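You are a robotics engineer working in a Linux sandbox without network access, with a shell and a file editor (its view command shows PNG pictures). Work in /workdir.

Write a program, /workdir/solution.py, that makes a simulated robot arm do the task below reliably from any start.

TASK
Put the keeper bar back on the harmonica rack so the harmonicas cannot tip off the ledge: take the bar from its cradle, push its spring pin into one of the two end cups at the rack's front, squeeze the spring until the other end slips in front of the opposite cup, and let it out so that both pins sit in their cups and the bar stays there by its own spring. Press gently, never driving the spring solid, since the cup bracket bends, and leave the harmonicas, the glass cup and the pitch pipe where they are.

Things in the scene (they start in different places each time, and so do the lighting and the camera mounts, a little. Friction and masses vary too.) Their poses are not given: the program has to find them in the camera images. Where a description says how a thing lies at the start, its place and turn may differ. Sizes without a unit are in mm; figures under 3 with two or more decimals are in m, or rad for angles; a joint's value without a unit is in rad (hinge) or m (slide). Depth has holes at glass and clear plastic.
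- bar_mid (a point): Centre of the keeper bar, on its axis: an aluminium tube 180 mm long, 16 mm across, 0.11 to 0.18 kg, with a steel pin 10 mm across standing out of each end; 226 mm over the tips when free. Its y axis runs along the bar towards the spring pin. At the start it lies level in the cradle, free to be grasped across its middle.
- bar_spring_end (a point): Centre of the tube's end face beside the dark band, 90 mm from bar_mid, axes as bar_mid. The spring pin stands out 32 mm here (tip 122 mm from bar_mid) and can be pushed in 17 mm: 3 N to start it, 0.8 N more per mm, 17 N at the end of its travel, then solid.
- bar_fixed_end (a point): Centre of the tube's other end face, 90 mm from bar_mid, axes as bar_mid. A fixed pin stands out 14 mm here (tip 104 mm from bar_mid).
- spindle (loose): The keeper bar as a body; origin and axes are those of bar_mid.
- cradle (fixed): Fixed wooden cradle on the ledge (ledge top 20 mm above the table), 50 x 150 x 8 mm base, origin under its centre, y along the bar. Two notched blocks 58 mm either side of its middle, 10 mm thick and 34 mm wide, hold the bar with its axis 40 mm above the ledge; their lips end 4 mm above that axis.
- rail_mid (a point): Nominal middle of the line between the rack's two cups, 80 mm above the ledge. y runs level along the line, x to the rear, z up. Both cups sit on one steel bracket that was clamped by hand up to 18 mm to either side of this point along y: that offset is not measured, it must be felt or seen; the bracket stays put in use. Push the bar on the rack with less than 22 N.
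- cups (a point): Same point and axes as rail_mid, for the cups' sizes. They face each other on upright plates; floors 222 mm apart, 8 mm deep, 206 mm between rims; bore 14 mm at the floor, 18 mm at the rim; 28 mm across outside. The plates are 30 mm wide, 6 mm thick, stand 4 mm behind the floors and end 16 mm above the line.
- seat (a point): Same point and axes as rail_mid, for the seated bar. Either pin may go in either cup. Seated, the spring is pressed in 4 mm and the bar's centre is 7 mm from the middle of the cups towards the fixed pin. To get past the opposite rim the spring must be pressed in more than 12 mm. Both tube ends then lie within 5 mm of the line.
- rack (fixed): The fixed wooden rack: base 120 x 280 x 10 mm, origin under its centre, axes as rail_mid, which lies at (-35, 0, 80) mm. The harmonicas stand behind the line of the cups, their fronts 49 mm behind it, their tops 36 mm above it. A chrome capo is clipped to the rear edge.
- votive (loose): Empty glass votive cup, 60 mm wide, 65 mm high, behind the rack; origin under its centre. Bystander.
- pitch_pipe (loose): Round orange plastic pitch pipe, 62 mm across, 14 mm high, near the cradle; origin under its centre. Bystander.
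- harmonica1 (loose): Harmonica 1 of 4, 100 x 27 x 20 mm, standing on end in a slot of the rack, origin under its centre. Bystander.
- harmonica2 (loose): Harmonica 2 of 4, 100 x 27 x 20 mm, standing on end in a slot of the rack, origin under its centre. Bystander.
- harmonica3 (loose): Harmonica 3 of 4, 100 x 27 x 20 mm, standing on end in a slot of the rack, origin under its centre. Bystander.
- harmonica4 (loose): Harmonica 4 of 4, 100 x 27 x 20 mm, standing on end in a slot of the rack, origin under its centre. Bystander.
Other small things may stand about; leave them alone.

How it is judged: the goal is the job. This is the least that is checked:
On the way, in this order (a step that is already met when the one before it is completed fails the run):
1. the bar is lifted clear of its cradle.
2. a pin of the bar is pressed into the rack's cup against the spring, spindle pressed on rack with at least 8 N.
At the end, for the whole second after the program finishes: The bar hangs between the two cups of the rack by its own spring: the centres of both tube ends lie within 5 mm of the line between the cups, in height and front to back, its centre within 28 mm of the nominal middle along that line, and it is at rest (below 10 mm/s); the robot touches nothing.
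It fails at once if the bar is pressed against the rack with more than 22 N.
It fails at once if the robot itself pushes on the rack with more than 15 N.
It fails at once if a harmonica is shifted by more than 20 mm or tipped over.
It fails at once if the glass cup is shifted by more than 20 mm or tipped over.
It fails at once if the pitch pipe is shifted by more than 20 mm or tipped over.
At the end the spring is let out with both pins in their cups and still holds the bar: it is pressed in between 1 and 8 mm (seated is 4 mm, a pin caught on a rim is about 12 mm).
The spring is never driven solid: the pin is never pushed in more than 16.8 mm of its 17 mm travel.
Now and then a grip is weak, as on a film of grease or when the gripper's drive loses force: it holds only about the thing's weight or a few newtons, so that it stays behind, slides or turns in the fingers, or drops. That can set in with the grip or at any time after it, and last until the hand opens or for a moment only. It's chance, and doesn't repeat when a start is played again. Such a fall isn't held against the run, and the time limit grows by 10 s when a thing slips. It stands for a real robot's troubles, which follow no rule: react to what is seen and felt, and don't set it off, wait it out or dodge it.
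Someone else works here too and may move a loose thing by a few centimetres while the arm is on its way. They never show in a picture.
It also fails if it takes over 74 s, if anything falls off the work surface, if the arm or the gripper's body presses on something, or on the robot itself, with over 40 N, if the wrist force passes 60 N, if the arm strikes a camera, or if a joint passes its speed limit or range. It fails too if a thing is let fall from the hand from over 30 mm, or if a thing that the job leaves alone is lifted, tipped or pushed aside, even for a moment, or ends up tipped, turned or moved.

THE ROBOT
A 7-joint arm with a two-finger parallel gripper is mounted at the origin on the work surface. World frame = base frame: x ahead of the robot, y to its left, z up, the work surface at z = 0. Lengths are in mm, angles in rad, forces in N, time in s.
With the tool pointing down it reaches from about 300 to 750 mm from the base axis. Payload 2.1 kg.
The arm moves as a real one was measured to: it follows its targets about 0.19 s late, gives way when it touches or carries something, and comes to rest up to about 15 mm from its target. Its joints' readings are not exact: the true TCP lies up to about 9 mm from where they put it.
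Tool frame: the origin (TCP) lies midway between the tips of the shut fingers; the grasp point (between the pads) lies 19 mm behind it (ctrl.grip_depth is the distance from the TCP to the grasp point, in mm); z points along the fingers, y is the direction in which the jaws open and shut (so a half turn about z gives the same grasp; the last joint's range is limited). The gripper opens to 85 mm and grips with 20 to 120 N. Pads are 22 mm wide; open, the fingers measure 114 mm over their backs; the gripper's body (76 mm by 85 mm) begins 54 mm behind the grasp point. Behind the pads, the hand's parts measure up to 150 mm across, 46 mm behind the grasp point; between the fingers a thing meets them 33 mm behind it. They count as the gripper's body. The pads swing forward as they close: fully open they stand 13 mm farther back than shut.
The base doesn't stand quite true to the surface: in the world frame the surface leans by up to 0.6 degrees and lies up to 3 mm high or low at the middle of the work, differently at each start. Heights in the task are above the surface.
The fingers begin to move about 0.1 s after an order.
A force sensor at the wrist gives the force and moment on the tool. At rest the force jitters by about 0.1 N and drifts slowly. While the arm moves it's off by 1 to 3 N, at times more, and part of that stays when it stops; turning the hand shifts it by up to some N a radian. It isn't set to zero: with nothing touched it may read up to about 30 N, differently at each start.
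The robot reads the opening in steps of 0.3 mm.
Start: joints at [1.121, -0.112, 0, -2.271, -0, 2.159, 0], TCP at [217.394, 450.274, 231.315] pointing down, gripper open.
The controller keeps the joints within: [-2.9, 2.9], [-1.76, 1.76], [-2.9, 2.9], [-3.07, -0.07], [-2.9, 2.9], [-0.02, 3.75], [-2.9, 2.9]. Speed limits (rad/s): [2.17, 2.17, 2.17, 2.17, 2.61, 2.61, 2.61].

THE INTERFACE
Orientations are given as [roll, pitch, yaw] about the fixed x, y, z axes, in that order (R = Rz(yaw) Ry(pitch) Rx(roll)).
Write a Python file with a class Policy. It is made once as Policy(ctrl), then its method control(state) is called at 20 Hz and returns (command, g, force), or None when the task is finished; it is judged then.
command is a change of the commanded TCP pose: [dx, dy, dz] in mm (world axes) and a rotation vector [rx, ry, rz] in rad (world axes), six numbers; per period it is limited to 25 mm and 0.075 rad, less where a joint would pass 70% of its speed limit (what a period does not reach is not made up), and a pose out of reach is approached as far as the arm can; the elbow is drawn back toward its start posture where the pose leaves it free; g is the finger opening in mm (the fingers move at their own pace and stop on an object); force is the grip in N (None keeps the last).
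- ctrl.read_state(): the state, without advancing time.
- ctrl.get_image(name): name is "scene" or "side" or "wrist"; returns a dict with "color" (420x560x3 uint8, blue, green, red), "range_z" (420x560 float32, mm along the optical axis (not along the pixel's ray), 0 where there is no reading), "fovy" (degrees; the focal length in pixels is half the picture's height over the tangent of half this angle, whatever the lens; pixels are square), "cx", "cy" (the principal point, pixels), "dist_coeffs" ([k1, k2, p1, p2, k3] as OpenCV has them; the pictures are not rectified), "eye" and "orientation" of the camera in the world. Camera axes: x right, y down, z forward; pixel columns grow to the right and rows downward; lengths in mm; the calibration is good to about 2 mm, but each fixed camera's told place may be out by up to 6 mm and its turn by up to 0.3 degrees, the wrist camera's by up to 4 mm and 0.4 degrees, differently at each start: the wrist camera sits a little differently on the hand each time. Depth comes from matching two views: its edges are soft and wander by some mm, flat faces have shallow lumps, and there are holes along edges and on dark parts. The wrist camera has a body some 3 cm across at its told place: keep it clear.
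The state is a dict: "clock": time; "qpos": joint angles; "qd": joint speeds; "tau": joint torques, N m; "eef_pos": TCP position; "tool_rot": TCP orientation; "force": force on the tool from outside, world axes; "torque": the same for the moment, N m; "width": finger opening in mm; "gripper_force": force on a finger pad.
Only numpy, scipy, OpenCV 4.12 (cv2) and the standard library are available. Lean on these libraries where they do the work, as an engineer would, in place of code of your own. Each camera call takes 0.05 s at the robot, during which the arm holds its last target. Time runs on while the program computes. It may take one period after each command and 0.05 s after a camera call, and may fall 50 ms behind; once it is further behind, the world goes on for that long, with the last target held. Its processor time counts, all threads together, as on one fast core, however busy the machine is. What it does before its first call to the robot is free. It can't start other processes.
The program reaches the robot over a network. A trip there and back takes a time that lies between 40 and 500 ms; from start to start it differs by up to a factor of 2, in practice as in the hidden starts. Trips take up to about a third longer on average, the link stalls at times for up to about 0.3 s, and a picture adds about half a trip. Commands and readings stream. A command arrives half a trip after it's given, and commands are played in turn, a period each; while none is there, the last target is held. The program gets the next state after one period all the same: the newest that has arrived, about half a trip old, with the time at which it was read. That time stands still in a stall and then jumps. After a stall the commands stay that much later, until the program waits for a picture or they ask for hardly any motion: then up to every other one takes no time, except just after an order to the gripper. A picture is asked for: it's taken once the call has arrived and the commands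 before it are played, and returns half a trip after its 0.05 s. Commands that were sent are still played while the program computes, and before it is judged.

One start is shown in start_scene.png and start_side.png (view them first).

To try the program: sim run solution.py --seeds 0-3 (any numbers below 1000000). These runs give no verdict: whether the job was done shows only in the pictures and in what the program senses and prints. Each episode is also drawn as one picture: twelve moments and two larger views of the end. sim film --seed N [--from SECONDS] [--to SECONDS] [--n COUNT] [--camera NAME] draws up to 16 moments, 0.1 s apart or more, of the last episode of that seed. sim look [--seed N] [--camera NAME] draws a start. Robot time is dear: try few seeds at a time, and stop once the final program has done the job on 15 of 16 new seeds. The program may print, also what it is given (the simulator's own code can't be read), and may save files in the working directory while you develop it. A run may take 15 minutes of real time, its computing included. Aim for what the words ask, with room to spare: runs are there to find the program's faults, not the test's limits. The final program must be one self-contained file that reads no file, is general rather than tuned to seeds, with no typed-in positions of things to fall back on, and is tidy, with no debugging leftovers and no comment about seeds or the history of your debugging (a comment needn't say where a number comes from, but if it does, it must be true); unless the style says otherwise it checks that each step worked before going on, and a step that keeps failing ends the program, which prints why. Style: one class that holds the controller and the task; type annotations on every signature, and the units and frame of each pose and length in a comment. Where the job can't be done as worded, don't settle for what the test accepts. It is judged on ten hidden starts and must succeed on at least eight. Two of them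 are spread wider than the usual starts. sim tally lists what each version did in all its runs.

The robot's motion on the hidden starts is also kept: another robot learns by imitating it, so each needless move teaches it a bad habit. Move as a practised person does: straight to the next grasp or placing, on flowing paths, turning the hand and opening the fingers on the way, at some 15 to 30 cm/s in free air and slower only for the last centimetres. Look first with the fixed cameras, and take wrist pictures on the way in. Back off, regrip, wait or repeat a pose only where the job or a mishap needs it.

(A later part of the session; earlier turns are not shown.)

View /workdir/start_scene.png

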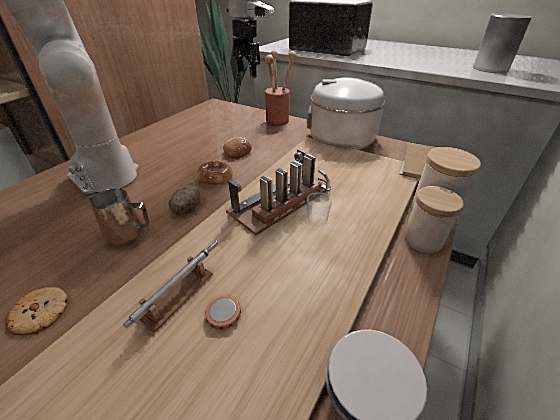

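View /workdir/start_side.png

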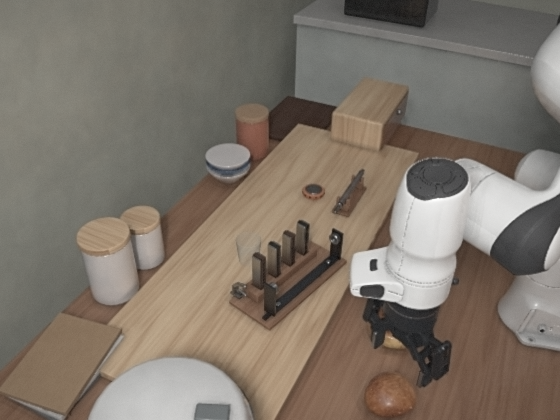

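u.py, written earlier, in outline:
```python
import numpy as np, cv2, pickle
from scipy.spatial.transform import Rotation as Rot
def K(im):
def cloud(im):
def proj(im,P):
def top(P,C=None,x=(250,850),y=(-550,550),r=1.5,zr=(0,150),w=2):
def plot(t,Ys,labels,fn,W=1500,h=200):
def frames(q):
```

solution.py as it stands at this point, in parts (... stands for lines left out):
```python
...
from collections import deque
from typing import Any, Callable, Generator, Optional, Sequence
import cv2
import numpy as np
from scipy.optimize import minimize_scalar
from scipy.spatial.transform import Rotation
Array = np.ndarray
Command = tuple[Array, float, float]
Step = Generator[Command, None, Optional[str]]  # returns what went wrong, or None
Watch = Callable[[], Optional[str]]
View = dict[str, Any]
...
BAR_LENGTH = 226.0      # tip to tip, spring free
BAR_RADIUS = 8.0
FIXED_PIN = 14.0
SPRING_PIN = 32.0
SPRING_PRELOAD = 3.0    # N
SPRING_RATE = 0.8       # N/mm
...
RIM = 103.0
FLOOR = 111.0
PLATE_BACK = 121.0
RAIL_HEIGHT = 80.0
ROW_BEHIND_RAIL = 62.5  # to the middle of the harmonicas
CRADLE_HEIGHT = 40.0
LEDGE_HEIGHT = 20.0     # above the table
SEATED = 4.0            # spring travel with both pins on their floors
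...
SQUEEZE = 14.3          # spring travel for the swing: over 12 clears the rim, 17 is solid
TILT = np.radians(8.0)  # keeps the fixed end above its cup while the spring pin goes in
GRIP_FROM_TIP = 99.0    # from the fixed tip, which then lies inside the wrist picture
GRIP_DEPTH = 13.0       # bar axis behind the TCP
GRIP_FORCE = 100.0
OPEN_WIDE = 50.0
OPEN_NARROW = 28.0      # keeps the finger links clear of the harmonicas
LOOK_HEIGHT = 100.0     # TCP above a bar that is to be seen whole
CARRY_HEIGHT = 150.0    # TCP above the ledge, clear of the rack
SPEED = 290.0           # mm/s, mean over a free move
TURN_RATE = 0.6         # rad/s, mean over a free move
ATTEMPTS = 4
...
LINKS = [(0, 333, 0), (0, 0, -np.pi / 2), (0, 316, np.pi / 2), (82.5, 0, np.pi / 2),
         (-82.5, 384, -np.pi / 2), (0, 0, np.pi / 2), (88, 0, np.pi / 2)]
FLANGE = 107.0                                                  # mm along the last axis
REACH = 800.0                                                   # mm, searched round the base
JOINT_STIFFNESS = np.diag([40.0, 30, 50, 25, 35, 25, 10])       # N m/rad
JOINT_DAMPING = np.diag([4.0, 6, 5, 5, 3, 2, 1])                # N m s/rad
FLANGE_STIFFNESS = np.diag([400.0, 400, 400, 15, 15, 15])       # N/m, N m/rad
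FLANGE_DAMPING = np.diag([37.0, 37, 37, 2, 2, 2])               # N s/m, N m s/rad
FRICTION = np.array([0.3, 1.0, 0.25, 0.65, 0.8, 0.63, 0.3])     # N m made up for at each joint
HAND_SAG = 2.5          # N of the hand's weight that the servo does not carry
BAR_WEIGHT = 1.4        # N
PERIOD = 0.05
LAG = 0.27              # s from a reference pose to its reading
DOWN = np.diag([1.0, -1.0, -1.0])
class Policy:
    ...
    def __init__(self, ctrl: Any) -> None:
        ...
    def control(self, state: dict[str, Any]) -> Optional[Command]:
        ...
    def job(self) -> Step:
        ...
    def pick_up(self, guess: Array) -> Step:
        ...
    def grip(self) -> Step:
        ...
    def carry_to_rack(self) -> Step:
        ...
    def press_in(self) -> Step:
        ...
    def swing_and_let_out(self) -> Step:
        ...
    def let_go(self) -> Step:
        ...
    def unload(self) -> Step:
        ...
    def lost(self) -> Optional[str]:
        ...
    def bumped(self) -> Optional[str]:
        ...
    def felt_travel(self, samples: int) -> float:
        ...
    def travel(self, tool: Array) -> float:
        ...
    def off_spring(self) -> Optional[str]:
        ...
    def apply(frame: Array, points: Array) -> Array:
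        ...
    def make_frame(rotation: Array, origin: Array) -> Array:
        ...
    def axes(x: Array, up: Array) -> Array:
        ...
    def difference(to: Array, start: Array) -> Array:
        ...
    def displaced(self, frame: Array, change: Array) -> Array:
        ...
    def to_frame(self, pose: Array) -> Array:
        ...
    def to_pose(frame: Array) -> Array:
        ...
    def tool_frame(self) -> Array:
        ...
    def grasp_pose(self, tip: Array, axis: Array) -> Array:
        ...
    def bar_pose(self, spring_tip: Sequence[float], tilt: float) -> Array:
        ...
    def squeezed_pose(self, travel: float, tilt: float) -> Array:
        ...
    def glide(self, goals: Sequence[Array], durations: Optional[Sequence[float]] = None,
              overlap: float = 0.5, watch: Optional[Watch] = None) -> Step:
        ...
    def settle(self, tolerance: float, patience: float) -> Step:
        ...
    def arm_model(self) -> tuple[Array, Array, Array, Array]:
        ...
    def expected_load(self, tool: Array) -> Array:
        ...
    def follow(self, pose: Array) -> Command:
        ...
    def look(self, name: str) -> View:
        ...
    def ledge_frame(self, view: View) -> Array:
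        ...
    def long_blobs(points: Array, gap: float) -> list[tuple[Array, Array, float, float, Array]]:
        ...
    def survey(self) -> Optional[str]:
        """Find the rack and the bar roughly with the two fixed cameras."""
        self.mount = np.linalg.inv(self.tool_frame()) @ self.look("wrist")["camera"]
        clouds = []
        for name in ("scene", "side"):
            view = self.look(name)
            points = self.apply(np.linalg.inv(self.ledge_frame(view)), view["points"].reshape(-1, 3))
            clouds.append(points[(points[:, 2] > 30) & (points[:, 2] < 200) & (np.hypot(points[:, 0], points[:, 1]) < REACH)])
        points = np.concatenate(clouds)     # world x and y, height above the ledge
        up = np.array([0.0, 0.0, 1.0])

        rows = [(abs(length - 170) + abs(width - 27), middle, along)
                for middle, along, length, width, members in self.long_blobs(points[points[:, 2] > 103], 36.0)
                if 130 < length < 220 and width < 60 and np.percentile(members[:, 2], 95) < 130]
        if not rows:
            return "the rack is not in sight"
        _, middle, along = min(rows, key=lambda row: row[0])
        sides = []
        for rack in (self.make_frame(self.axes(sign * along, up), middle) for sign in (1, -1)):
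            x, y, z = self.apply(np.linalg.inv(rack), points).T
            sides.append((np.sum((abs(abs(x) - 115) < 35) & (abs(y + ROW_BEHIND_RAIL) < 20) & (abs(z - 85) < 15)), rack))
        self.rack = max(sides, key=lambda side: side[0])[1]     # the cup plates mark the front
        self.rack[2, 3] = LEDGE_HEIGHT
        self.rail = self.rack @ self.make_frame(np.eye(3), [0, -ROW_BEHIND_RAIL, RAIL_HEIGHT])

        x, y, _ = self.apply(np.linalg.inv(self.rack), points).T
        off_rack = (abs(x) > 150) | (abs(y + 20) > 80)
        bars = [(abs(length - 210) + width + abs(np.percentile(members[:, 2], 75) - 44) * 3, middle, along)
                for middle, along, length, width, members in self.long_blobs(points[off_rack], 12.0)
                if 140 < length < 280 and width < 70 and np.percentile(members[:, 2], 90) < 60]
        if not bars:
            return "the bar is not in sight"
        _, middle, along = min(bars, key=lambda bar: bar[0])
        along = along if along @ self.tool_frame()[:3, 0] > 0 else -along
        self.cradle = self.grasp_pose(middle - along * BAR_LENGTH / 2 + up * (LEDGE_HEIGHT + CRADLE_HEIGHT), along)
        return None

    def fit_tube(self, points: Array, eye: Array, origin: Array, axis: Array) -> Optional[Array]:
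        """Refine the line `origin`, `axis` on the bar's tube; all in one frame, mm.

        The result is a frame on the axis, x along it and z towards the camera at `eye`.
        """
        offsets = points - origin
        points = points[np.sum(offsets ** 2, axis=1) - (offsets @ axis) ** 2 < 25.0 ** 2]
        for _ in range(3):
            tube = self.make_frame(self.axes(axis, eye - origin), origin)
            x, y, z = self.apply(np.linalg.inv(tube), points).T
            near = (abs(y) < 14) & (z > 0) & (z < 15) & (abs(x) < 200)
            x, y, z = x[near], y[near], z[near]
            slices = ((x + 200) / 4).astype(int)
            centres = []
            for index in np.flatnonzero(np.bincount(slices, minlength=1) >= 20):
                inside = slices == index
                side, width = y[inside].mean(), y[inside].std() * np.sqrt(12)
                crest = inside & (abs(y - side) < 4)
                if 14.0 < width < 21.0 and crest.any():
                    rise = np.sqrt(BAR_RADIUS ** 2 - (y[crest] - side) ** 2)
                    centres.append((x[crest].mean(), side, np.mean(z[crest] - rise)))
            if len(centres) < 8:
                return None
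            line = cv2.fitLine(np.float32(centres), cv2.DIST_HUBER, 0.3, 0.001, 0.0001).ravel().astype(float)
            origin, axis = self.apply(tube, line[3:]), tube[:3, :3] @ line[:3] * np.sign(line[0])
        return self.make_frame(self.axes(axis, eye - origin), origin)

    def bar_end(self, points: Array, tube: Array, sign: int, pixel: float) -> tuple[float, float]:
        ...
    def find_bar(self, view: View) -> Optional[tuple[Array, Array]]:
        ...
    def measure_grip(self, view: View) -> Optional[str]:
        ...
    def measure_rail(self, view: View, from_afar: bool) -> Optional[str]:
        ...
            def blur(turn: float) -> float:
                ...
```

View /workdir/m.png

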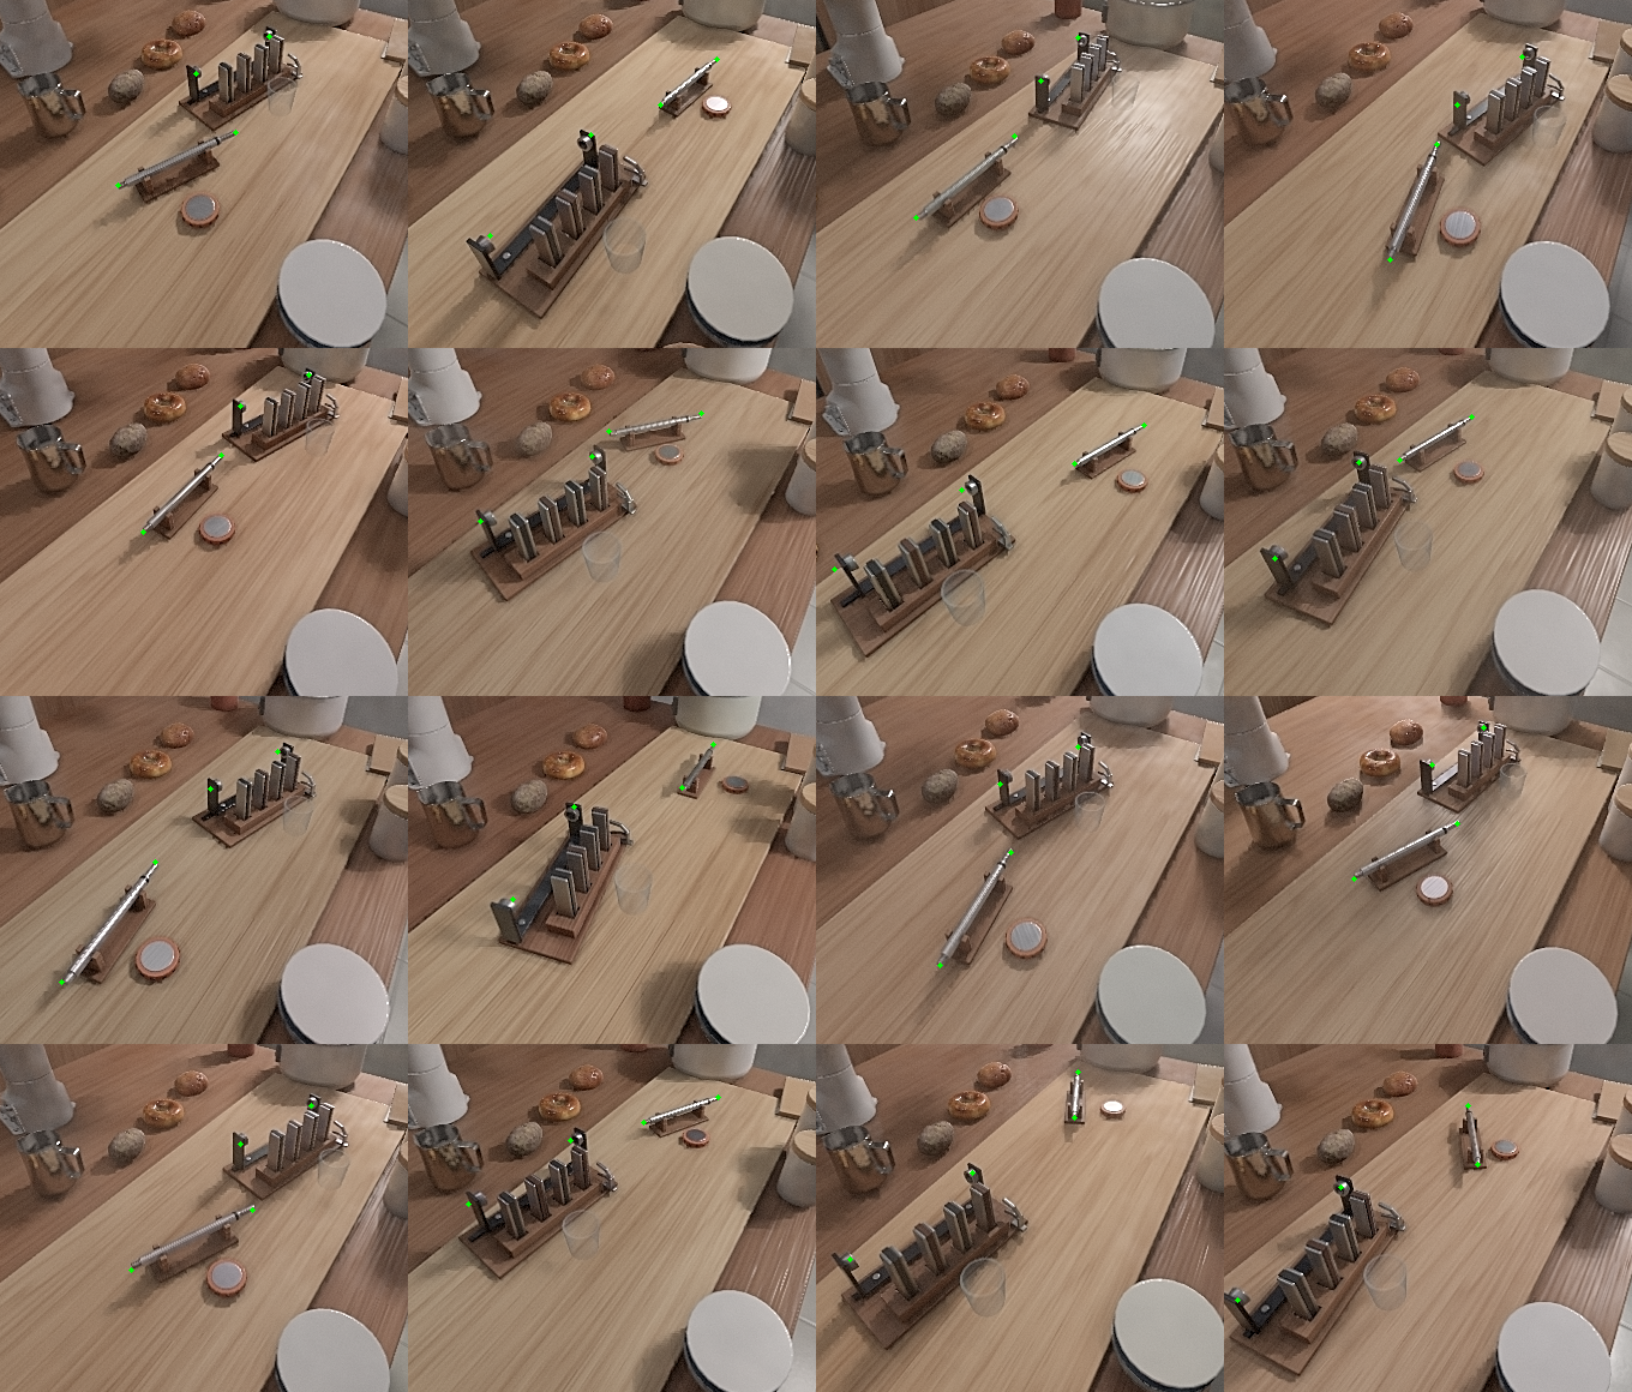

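```bash
cd /workdir; cat > t2.py <<'E'
from u import *
import solution as S
class C:
    def __init__(s,d):s.d=d
    def get_image(s,n):return s.d[n]
log,ims=pickle.load(open('data/ex1.pkl','rb'))
d=pickle.load(open('data/c2.pkl','rb'));p=S.Policy(C(d));p.state=d['st'];p.survey()
o=[]
for im,s in ims[:3]:
    p.ctrl=C({'wrist':im});view=p.look('wrist');ledge=p.ledge_frame(view);eye=im['eye']
    height = cv2.transform(view["points"], np.linalg.inv(ledge)[2:3])
    height = cv2.medianBlur(np.nan_to_num(height, nan=0.0), 3)
    span = int(30 * view["focal"] / (eye[2] - 60)) | 1
    ridge = cv2.morphologyEx(height, cv2.MORPH_TOPHAT, np.ones((span, span), np.uint8)) > 7
    I=im['color'].copy();I[ridge&(view['depth']>170)&(height>11)&(height<70)]=(0,255,0);o.append(I)
cv2.imwrite('m.png',np.hstack(o))
E
python3 t2.py
```

View /workdir/m.png

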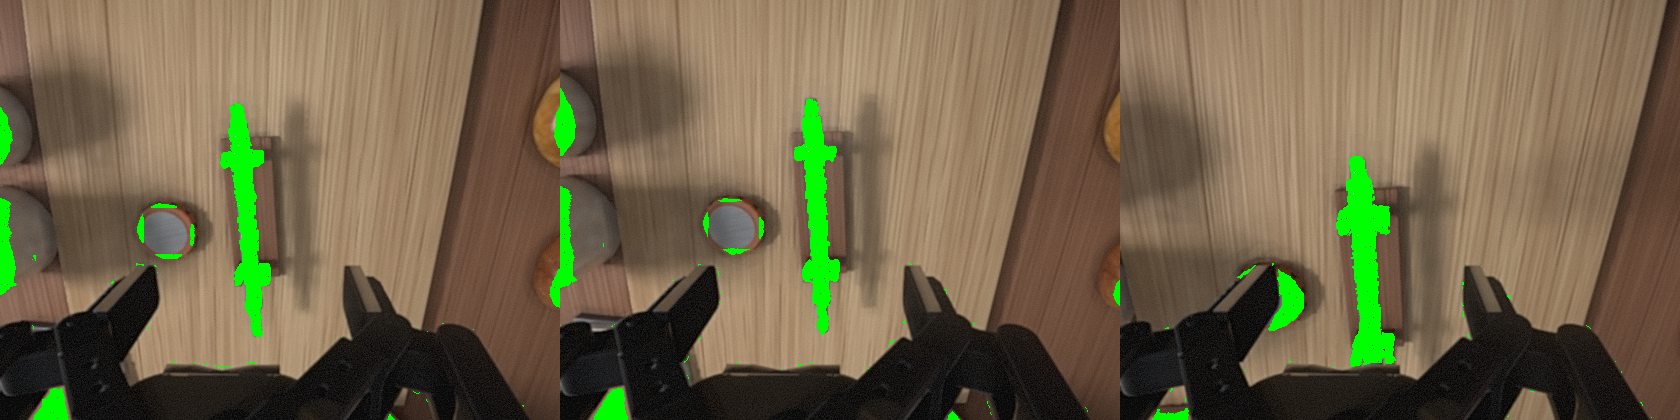

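```bash
cd /workdir; sed 's/                crest = inside & (abs(y - side) < 4)/                crest = inside \& (abs(y - side) < 4); print(round(width,1),end=" ")/; s/            if len(centres) < 8:/            print()\n            if len(centres) < 8:/' solution.py > sol_dbg.py; sed 's/import solution as S/import sol_dbg as S/' t1.py | python3 - | sed -n 17,32p
```

```text
8.1 7.5 6.7 11.2 13.0 14.1 13.3 13.0 14.9 18.5 26.7 25.0 18.1 14.4 13.6 12.9 13.0 14.0 13.4 14.0 13.2 12.8 12.8 12.1 12.9 13.5 13.7 12.4 12.1 12.4 13.0 12.4 11.4 11.2 12.0 13.3 14.7 13.7 16.5 26.4 23.6 16.9 11.8 11.8 12.5 13.3 14.0 13.1 7.4 6.0 6.2 7.0 
7.7 8.0 7.4 7.6 12.3 13.8 14.0 12.7 14.5 15.0 24.1 26.4 24.1 14.8 14.5 13.4 12.9 14.3 13.7 13.9 13.6 13.0 13.7 12.6 12.5 13.4 13.5 13.4 12.8 12.4 12.6 13.8 12.0 11.2 11.7 12.9 13.2 13.8 15.4 28.1 26.3 23.6 15.6 11.1 12.9 13.2 14.7 13.2 12.1 7.5 6.8 6.7 6.7 7.9 
8.2 7.5 7.1 11.1 12.6 14.0 13.3 13.3 15.0 17.4 27.2 26.3 17.3 14.7 13.9 13.6 13.1 13.9 13.8 14.1 13.2 13.1 13.4 12.4 13.2 13.7 12.9 13.5 12.7 12.5 13.3 12.6 11.8 11.1 12.7 13.2 13.5 14.6 18.7 30.2 26.2 18.2 11.7 12.0 13.1 12.8 14.7 13.2 10.6 7.6 7.1 7.3 6.3 7.0 
find 90.85004603223044 31.734866436003358 87.14626459714853 13.564388604694798 223.2955656700771
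(array([623.59, 190.  ,  64.59]), array([-0.1 ,  0.99, -0.  ])) 0.08769847199999958
8.5 12.6 13.6 13.1 12.1 11.7 12.1 18.1 24.7 22.9 12.2 12.6 12.1 12.6 13.3 14.4 13.6 13.7 13.0 12.6 13.1 13.2 13.9 13.8 13.1 14.0 13.6 13.4 12.9 13.5 13.4 13.6 14.2 13.9 13.0 14.0 23.9 28.0 24.4 13.1 13.8 13.5 13.4 13.0 13.5 10.0 8.9 7.5 6.6 
None 0.078718241999999
27.5 14.7 14.8 13.6 13.7 14.0 14.2 13.8 12.4 13.2 12.6 14.2 13.3 12.8 11.8 12.9 13.0 12.6 13.3 13.7 14.3 14.7 14.2 14.1 13.3 14.1 14.1 22.5 26.8 26.6 14.2 14.2 13.6 13.7 14.3 13.8 12.8 8.6 8.5 7.9 
39.1 20.6 15.0 14.7 14.5 14.2 14.3 14.4 13.8 13.1 13.5 13.5 14.4 13.1 12.4 12.8 12.6 13.0 12.8 13.4 14.2 14.7 14.3 14.7 13.6 13.5 14.2 19.2 25.9 28.3 20.5 14.0 13.6 13.6 13.9 14.0 13.8 9.7 8.6 8.2 7.2 
39.6 24.8 15.6 14.8 14.8 14.4 14.2 14.3 14.0 12.6 13.8 13.6 14.1 13.2 12.8 12.8 12.4 12.9 12.8 13.5 14.1 14.3 14.8 14.3 13.7 13.7 14.0 15.9 26.4 27.3 23.1 14.1 13.6 13.5 14.1 13.8 13.9 10.8 8.5 8.2 7.5 
find 81.39652781525871 14.170910904355921 59.711232197772254 0.0 155.27867091738688
None 0.11342858399999933
rail [-23.21  -8.63  -1.09] 17.09 19.41 -0.6496515515355225
the cup is partly hidden [ 522.95 -136.91  100.  ] [-16.73  54.8   -0.  ] 0.06352787400000004
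rail [-24.07  -4.19  -0.2 ] 17.54 27.38 -0.6934037015399459
None [ 533.7  -158.8   103.53] [-16.07  54.99  -0.71] 0.0752634969999999
```

```bash
cd /workdir; python3 - <<'E'
s=open('solution.py').read()
s=s.replace("14.0 < width < 21.0","11.0 < width < 19.0")
a=s.index("        sides = []");b=s.index("        x, y, _ = self.apply(np.linalg.inv(self.rack), points).T\n        off_rack")
s=s[:a]+'''        sides = []
        for rack in (self.make_frame(self.axes(sign * along, up), middle) for sign in (1, -1)):
            x, y, z = self.apply(np.linalg.inv(rack), points).T
            plates = (abs(abs(x) - 115) < 35) & (abs(y + ROW_BEHIND_RAIL) < 22) & (abs(z - 88) < 12)
            sides.append((x[plates], rack))
        plates, self.rack = max(sides, key=lambda side: len(side[0]))   # the cup plates mark the front
        offsets = [np.median(x) - np.sign(x[0]) * 114 for x in (plates[plates < 0], plates[plates > 0]) if len(x) >= 8]
        if not offsets:
            return "the rack's cups are not in sight"
        self.rack[2, 3] = LEDGE_HEIGHT
        self.rail = self.rack @ self.make_frame(np.eye(3), [np.mean(offsets), -ROW_BEHIND_RAIL, RAIL_HEIGHT])

'''+s[b:]
open('solution.py','w').write(s)
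E
cat > wrap.py <<'E'

import pickle as _pk, os as _os
_Base=Policy
class _Rec:
    def __init__(s,c,o): s.c=c; s.o=o
    def get_image(s,n):
        im=s.c.get_image(n); s.o._ims.append((n,s.o.state['clock'],im,dict(rail=s.o.rail.copy(),rack=s.o.rack.copy(),tip=s.o.tip.copy(),axis=s.o.axis.copy(),mount=s.o.mount.copy(),by=_who()))); return im
    def __getattr__(s,k): return getattr(s.c,k)
def _who():
    import sys
    return sys._getframe(3).f_code.co_name
def _chain(g):
    o=[]
    while g is not None and hasattr(g,'gi_code'): o.append(g.gi_code.co_name); g=g.gi_yieldfrom
    return '/'.join(o[1:])
class Policy(_Base):
    def __init__(s,c):
        s._ims=[];s._log=[];s._last=None;super().__init__(_Rec(c,s))
    def control(s,st):
        r=super().control(st)
        ch=_chain(s.steps)
        if r is not None: r=_fault(s,st,r,ch)
        s._log.append(dict(st=st,pose=s.pose.copy(),sent=s.sent.copy(),rail=s.rail.copy(),tip=s.tip.copy(),axis=s.axis.copy(),tare=s.tare.copy(),ch=ch,trim=s.trim.copy(),fr=s.friction.copy()))
        if r is None:
            tag='%s_%d'%(_TAG,abs(s._ims[1][2]['eye'][0]*1000)%100000); print('log',tag)
            _pk.dump((s._log,s._ims),open('/workdir/data/%s.pkl'%tag,'wb'))
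        return r
def _fault(s,st,r,ch): return r
E
cat > go.sh <<'E'
#!/bin/bash
# go.sh tag seeds [fault file]
(cat solution.py wrap.py $3; echo "_TAG='$1'") > dev.py; sim run dev.py --seeds $2
E
chmod +x go.sh; ./go.sh a 1
cat > pl.py <<'E'
from u import *
import solution as S,sys,glob
f=glob.glob(f'data/{sys.argv[1]}*.pkl')[0]
log,ims=pickle.load(open(f,'rb'));p=S.Policy(None)
t0=float(sys.argv[2]) if len(sys.argv)>2 else 0;t1=float(sys.argv[3]) if len(sys.argv)>3 else 999
last=None
for l in log:
    if l['ch']!=last: print(round(l['st']['clock'],2),l['ch'],end=' | ');last=l['ch']
log=[l for l in log if t0<=l['st']['clock']<=t1]
t=[l['st']['clock'] for l in log];A=[];B=[];F=[];T=[];V=[];Z=[]
for l in log:
    p.state=l['st'];p.rail,p.tip,p.axis=l['rail'],l['tip'],l['axis'];X=np.linalg.inv(p.rail)@p.tool_frame()
    A.append(p.apply(X,p.tip+226*p.axis));B.append(p.apply(X,p.tip));f=p.rail[:3,:3].T@(l['st']['force']-l['tare']);F.append(f)
    T.append([p.travel(p.tool_frame()),p.travel(p.to_frame(l['pose'])),(-(l['st']['force']-l['tare'])@p.tool_frame()[:3,:3]@p.axis-3)/.8])
    V.append(np.linalg.norm(jac(l['st']['qpos'],l['st']['eef_pos'])[:3]@l['st']['qd']));Z.append([l['st']['width'],l['st']['gripper_force']])
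A=np.array(A);B=np.array(B)
plot(t,[np.clip(A[:,1:],-6,6),np.clip(B[:,1:],-6,6),np.clip(T,-12,20),F,V,Z],['spring y z','fixed y z','travel, ref, felt','F rail','speed','width,gf'],'m.png',h=190)
I=[cv2.putText(im['color'].copy(),f"{c:.1f} {x['by']}",(5,20),0,.6,(0,255,0),2) for n,c,im,x in ims[3:] if n=='wrist'];I+=[I[0]*0]*(-len(I)%3)
cv2.imwrite('m2.png',np.vstack([np.hstack(I[i:i+3]) for i in range(0,len(I),3)]))
E
python3 pl.py a_
```

View /workdir/m.png

View /workdir/m2.png

```text
seed 1: ran (18.37 s, 0.09 s of it while the program computed)
  peaks (forces smoothed over 0.04 s; joint_speed as a share of its limit): {'wrist_N': 13.76, 'joint_speed': 0.48}
  printed:
    find 86.73986973136832 13.337764251737156 93.00702818096397 28.335663169994234 221.42032533406368
    grip [-99.19   3.87 -12.9 ] [-0.54 -0.02] 13.57
    grip [-99.09   3.72 -12.8 ] [-0.53 -0.08] 13.44
    rail [-2.29 -3.36  0.11] 16.98 28.36 -0.24882100777588456
    grip [-99.42   3.47 -13.17] [-0.38  0.13] 13.46
    rail [ 1.25 -0.8   0.19] 18.68 28.23 
    The bar is seated in both cups.
    log a_69577
seed 1 drawn, picture: /workdir/pics/film_18_1.png
1 run
0.0 pick_up/glide | 3.94 pick_up/settle | 4.55 pick_up/grip | 5.0 carry_to_rack/glide | 7.78 press_in/glide | 9.22 press_in/settle | 9.92 press_in/glide | 11.52 press_in/settle | 12.11 swing_and_let_out/glide | 13.89 swing_and_let_out/settle | 14.1 swing_and_let_out/glide | 15.28 swing_and_let_out/unload | 15.62 let_go | 15.93 let_go/glide | 16.83  |
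```

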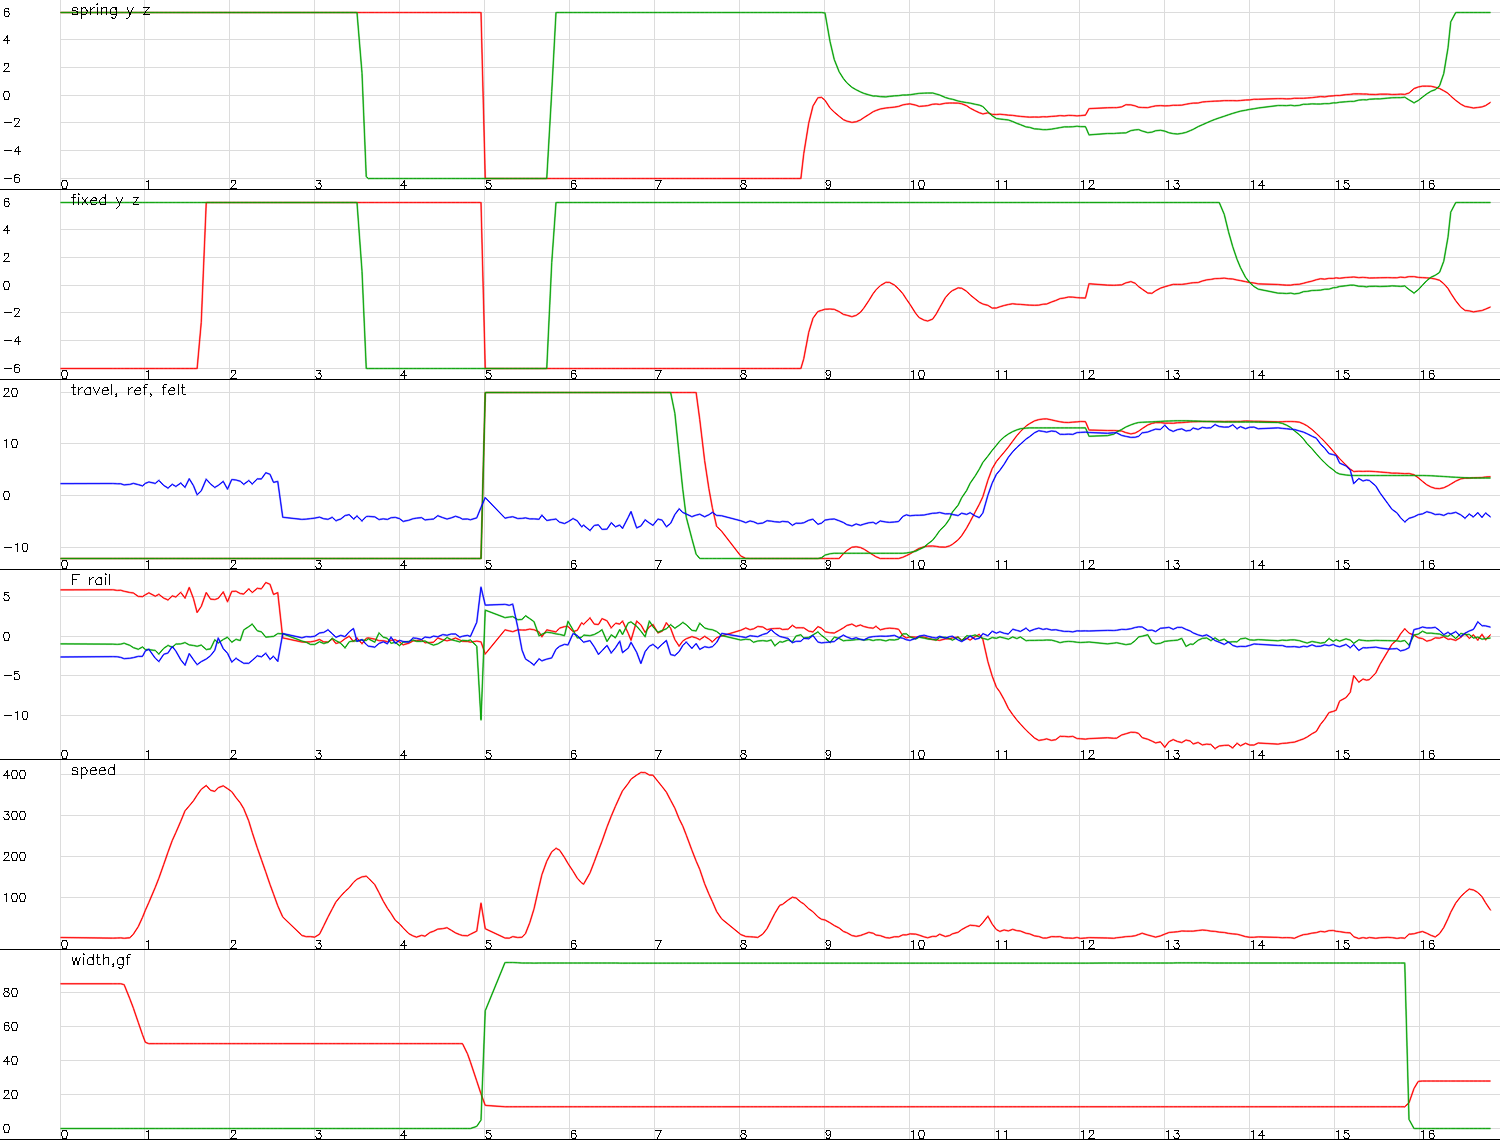

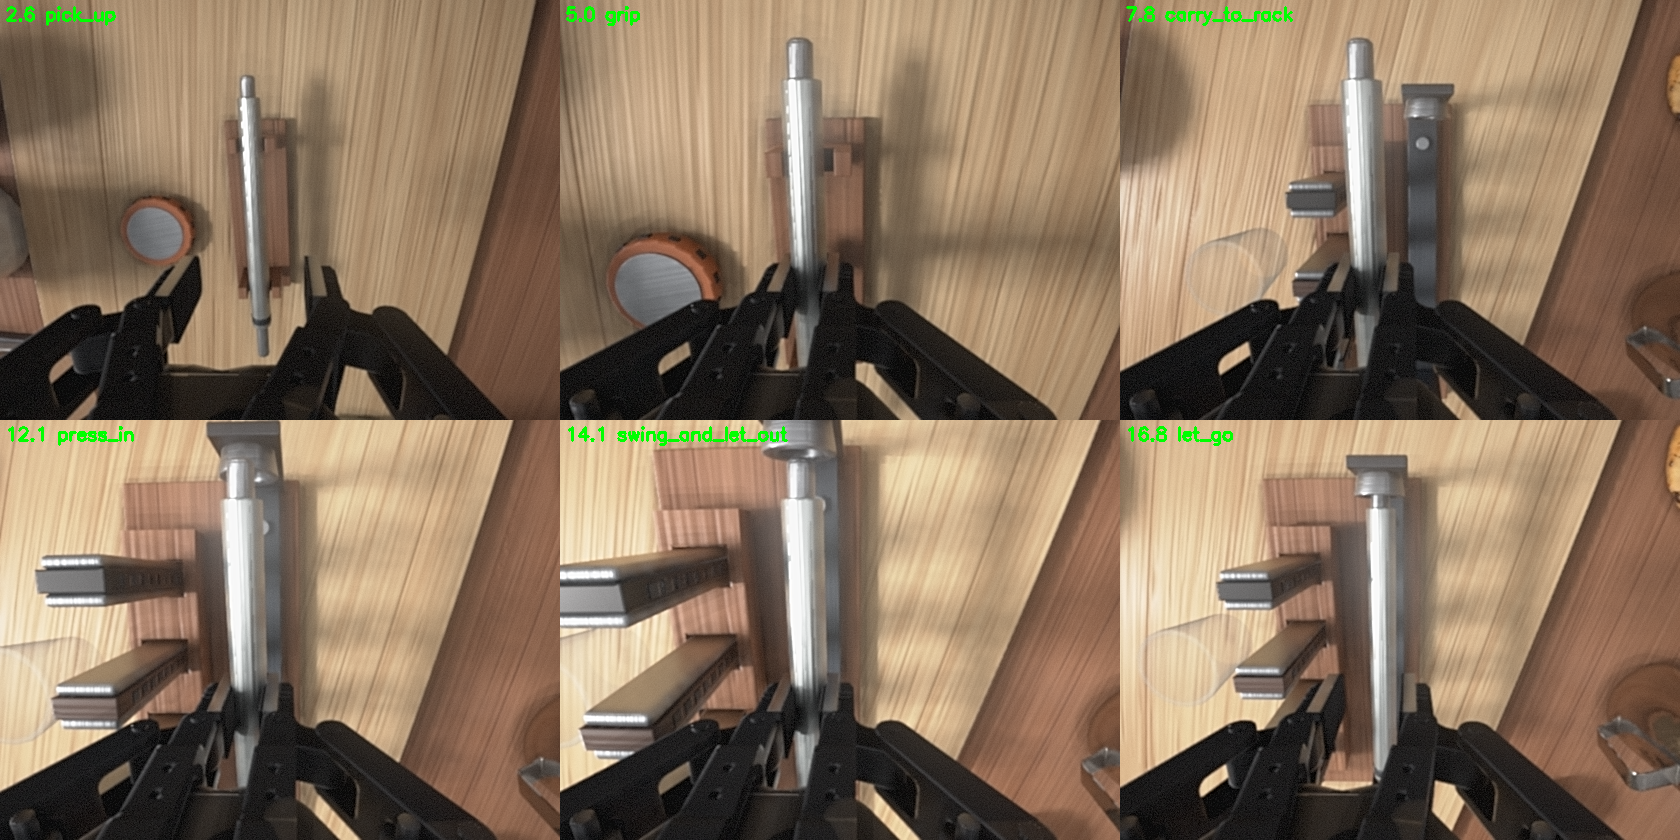

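```bash
cd /workdir; cat > t3.py <<'E'
from u import *
import solution as S,glob
class C:
    def __init__(s,d):s.d=d
    def get_image(s,n):return s.d[n]
for f in sorted(glob.glob('data/c*.pkl')):
    d=pickle.load(open(f,'rb'));p=S.Policy(C(d));p.state=d['st'];v=p.look('wrist')
    x,y,z=p.apply(np.linalg.inv(p.tool_frame()),v['points'][(v['depth']>0)&(v['depth']<175)]).T
    m=(abs(z+30)<10)&(abs(x)<8)&(abs(abs(y)-42.5)<12)
    l,r=np.median(y[m&(y>0)]),np.median(y[m&(y<0)])
    print(f,(m&(y>0)).sum(),(m&(y<0)).sum(),round((l+r)/2,2),round(l-r,2))
E
python3 t3.py; python3 - <<'E'
import sys; sys.path.insert(0,'/workdir')
from u import *
import solution as S,glob
log,ims=pickle.load(open(glob.glob('/workdir/data/a_*')[0],'rb'));p=S.Policy(None)
for l in log:
    if 3.6<l['st']['clock']<5.4:
        p.state=l['st'];print(round(l['st']['clock'],2),(p.difference(p.tool_frame(),p.to_frame(l['pose']))*[1,1,1,100,100,100]).round(1),l['fr'].round(2))
E
```

```text
data/c0.pkl 958 576 -0.16 85.84
data/c1.pkl 841 417 0.27 85.69
data/c10.pkl 882 497 1.77 85.73
data/c11.pkl 920 607 2.53 85.76
data/c12.pkl 907 625 -0.52 85.86
data/c13.pkl 653 351 0.62 85.45
data/c14.pkl 735 441 -1.47 85.22
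data/c15.pkl 698 550 -0.72 85.3
data/c16.pkl 851 339 3.86 85.47
data/c2.pkl 774 649 3.01 86.07
data/c3.pkl 909 509 -0.93 85.25
data/c5.pkl 875 418 -0.79 85.35
data/c6.pkl 830 406 0.48 85.73
data/c7.pkl 600 317 -0.48 84.92
data/c8.pkl 838 412 1.4 85.27
data/c9.pkl 805 466 -1.11 85.06
3.62 [-4.4 -0.3 33.7  0.7  0.2 -0.8] [-0.3   1.    0.25 -0.65  0.8   0.63 -0.3 ]
3.7 [-3.7 -0.1 25.4  0.7  0.1 -0.7] [-0.3   1.    0.25 -0.65  0.8   0.63 -0.3 ]
3.75 [-3.4  0.  20.7  0.7  0.1 -0.7] [-0.3   1.    0.25 -0.65  0.8   0.63 -0.3 ]
3.8 [-3.2  0.1 16.5  0.8  0.1 -0.7] [-0.3   1.    0.25 -0.65  0.8   0.63 -0.3 ]
3.85 [-3.1  0.2 12.7  0.8  0.1 -0.7] [-0.3   1.    0.25 -0.65  0.8   0.63 -0.3 ]
3.89 [-3.1  0.3 10.   0.9  0.2 -0.7] [-0.3   1.    0.25 -0.65  0.78  0.63 -0.3 ]
3.94 [-3.2  0.4  7.3  1.   0.2 -0.7] [-0.28  1.    0.24 -0.64  0.75  0.62 -0.3 ]
3.99 [-3.3  0.5  5.2  1.   0.3 -0.7] [-0.23  1.    0.2  -0.59  0.63  0.61 -0.3 ]
4.03 [-3.4  0.6  3.9  1.1  0.3 -0.7] [-0.17  1.    0.14 -0.52  0.48  0.59 -0.3 ]
4.1 [-3.5  0.8  2.6  1.2  0.4 -0.8] [-0.05  1.    0.03 -0.38  0.22  0.56 -0.3 ]
4.15 [-3.6  0.9  2.2  1.3  0.5 -0.8] [ 0.12  1.   -0.14 -0.15 -0.15  0.53 -0.3 ]
4.19 [-3.7  1.   1.9  1.3  0.5 -0.8] [ 0.3   1.   -0.25  0.12 -0.57  0.51 -0.3 ]
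4.25 [-3.9  1.   1.6  1.4  0.6 -0.8] [ 0.3   1.   -0.25  0.44 -0.8   0.49 -0.3 ]
4.29 [-3.9  1.   1.4  1.3  0.6 -0.8] [ 0.3   1.   -0.25  0.65 -0.8   0.48 -0.3 ]
4.35 [-3.7  0.5  1.2  1.1  0.5 -0.5] [ 0.3   1.   -0.25  0.65 -0.8   0.48 -0.3 ]
4.39 [-3.3 -0.   1.2  0.8  0.4 -0.2] [ 0.3   1.   -0.25  0.65 -0.8   0.47 -0.29]
4.44 [-2.3 -0.6  1.2  0.4  0.1  0.3] [ 0.3   1.   -0.25  0.65 -0.8   0.45 -0.23]
4.5 [-0.9 -1.1  1.4 -0.1 -0.2  0.8] [ 0.29  1.   -0.24  0.65 -0.68  0.38 -0.12]
4.55 [ 0.3 -1.1  1.5 -0.3 -0.5  1.1] [ 0.23  1.   -0.2   0.61 -0.45  0.27  0.02]
4.6 [ 1.4 -1.   1.5 -0.4 -0.7  1.3] [ 0.13  1.   -0.15  0.45 -0.16  0.14  0.18]
4.65 [ 2.2 -0.7  1.5 -0.5 -0.8  1.4] [-0.01  1.   -0.09  0.19  0.17 -0.03  0.3 ]
4.7 [ 2.7 -0.5  1.4 -0.5 -0.9  1.5] [-0.15  1.   -0.04 -0.12  0.51 -0.2   0.3 ]
4.73 [ 2.9 -0.5  1.3 -0.5 -0.9  1.4] [-0.29  1.    0.01 -0.45  0.8  -0.39  0.3 ]
4.79 [ 2.9 -0.2  1.1 -0.4 -0.9  1.2] [-0.3   1.    0.05 -0.65  0.8  -0.56  0.3 ]
4.83 [ 2.7 -0.   0.9 -0.4 -0.8  1. ] [-0.3   1.    0.09 -0.65  0.8  -0.63  0.3 ]
4.9 [ 2.3  0.6  0.7 -0.2 -0.7  0.3] [-0.3   1.    0.12 -0.65  0.8  -0.63  0.3 ]
4.95 [ 1.   0.8  0.3 -0.2 -0.3 -0.1] [-0.3   1.    0.07 -0.65  0.8  -0.63  0.27]
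5.0 [-2.   0.8 -0.3 -0.3  0.7 -0.3] [-0.3   0.52 -0.16 -0.61  0.77 -0.47  0.22]
5.23 [-2.   0.8 -1.1  0.2  1.  -0.6] [-0.19 -1.   -0.25 -0.6   0.53 -0.63  0.17]
5.28 [-2.   0.9 -3.5  0.3  1.  -0.6] [ 0.08 -1.   -0.25 -0.57  0.22 -0.63  0.14]
5.33 [-2.   0.8 -7.6  0.3  1.  -0.6] [ 0.3  -1.   -0.25 -0.53 -0.17 -0.63  0.13]
5.38 [ -2.    0.9 -13.5   0.3   1.   -0.6] [ 0.3  -1.   -0.25 -0.48 -0.62 -0.63  0.14]
```

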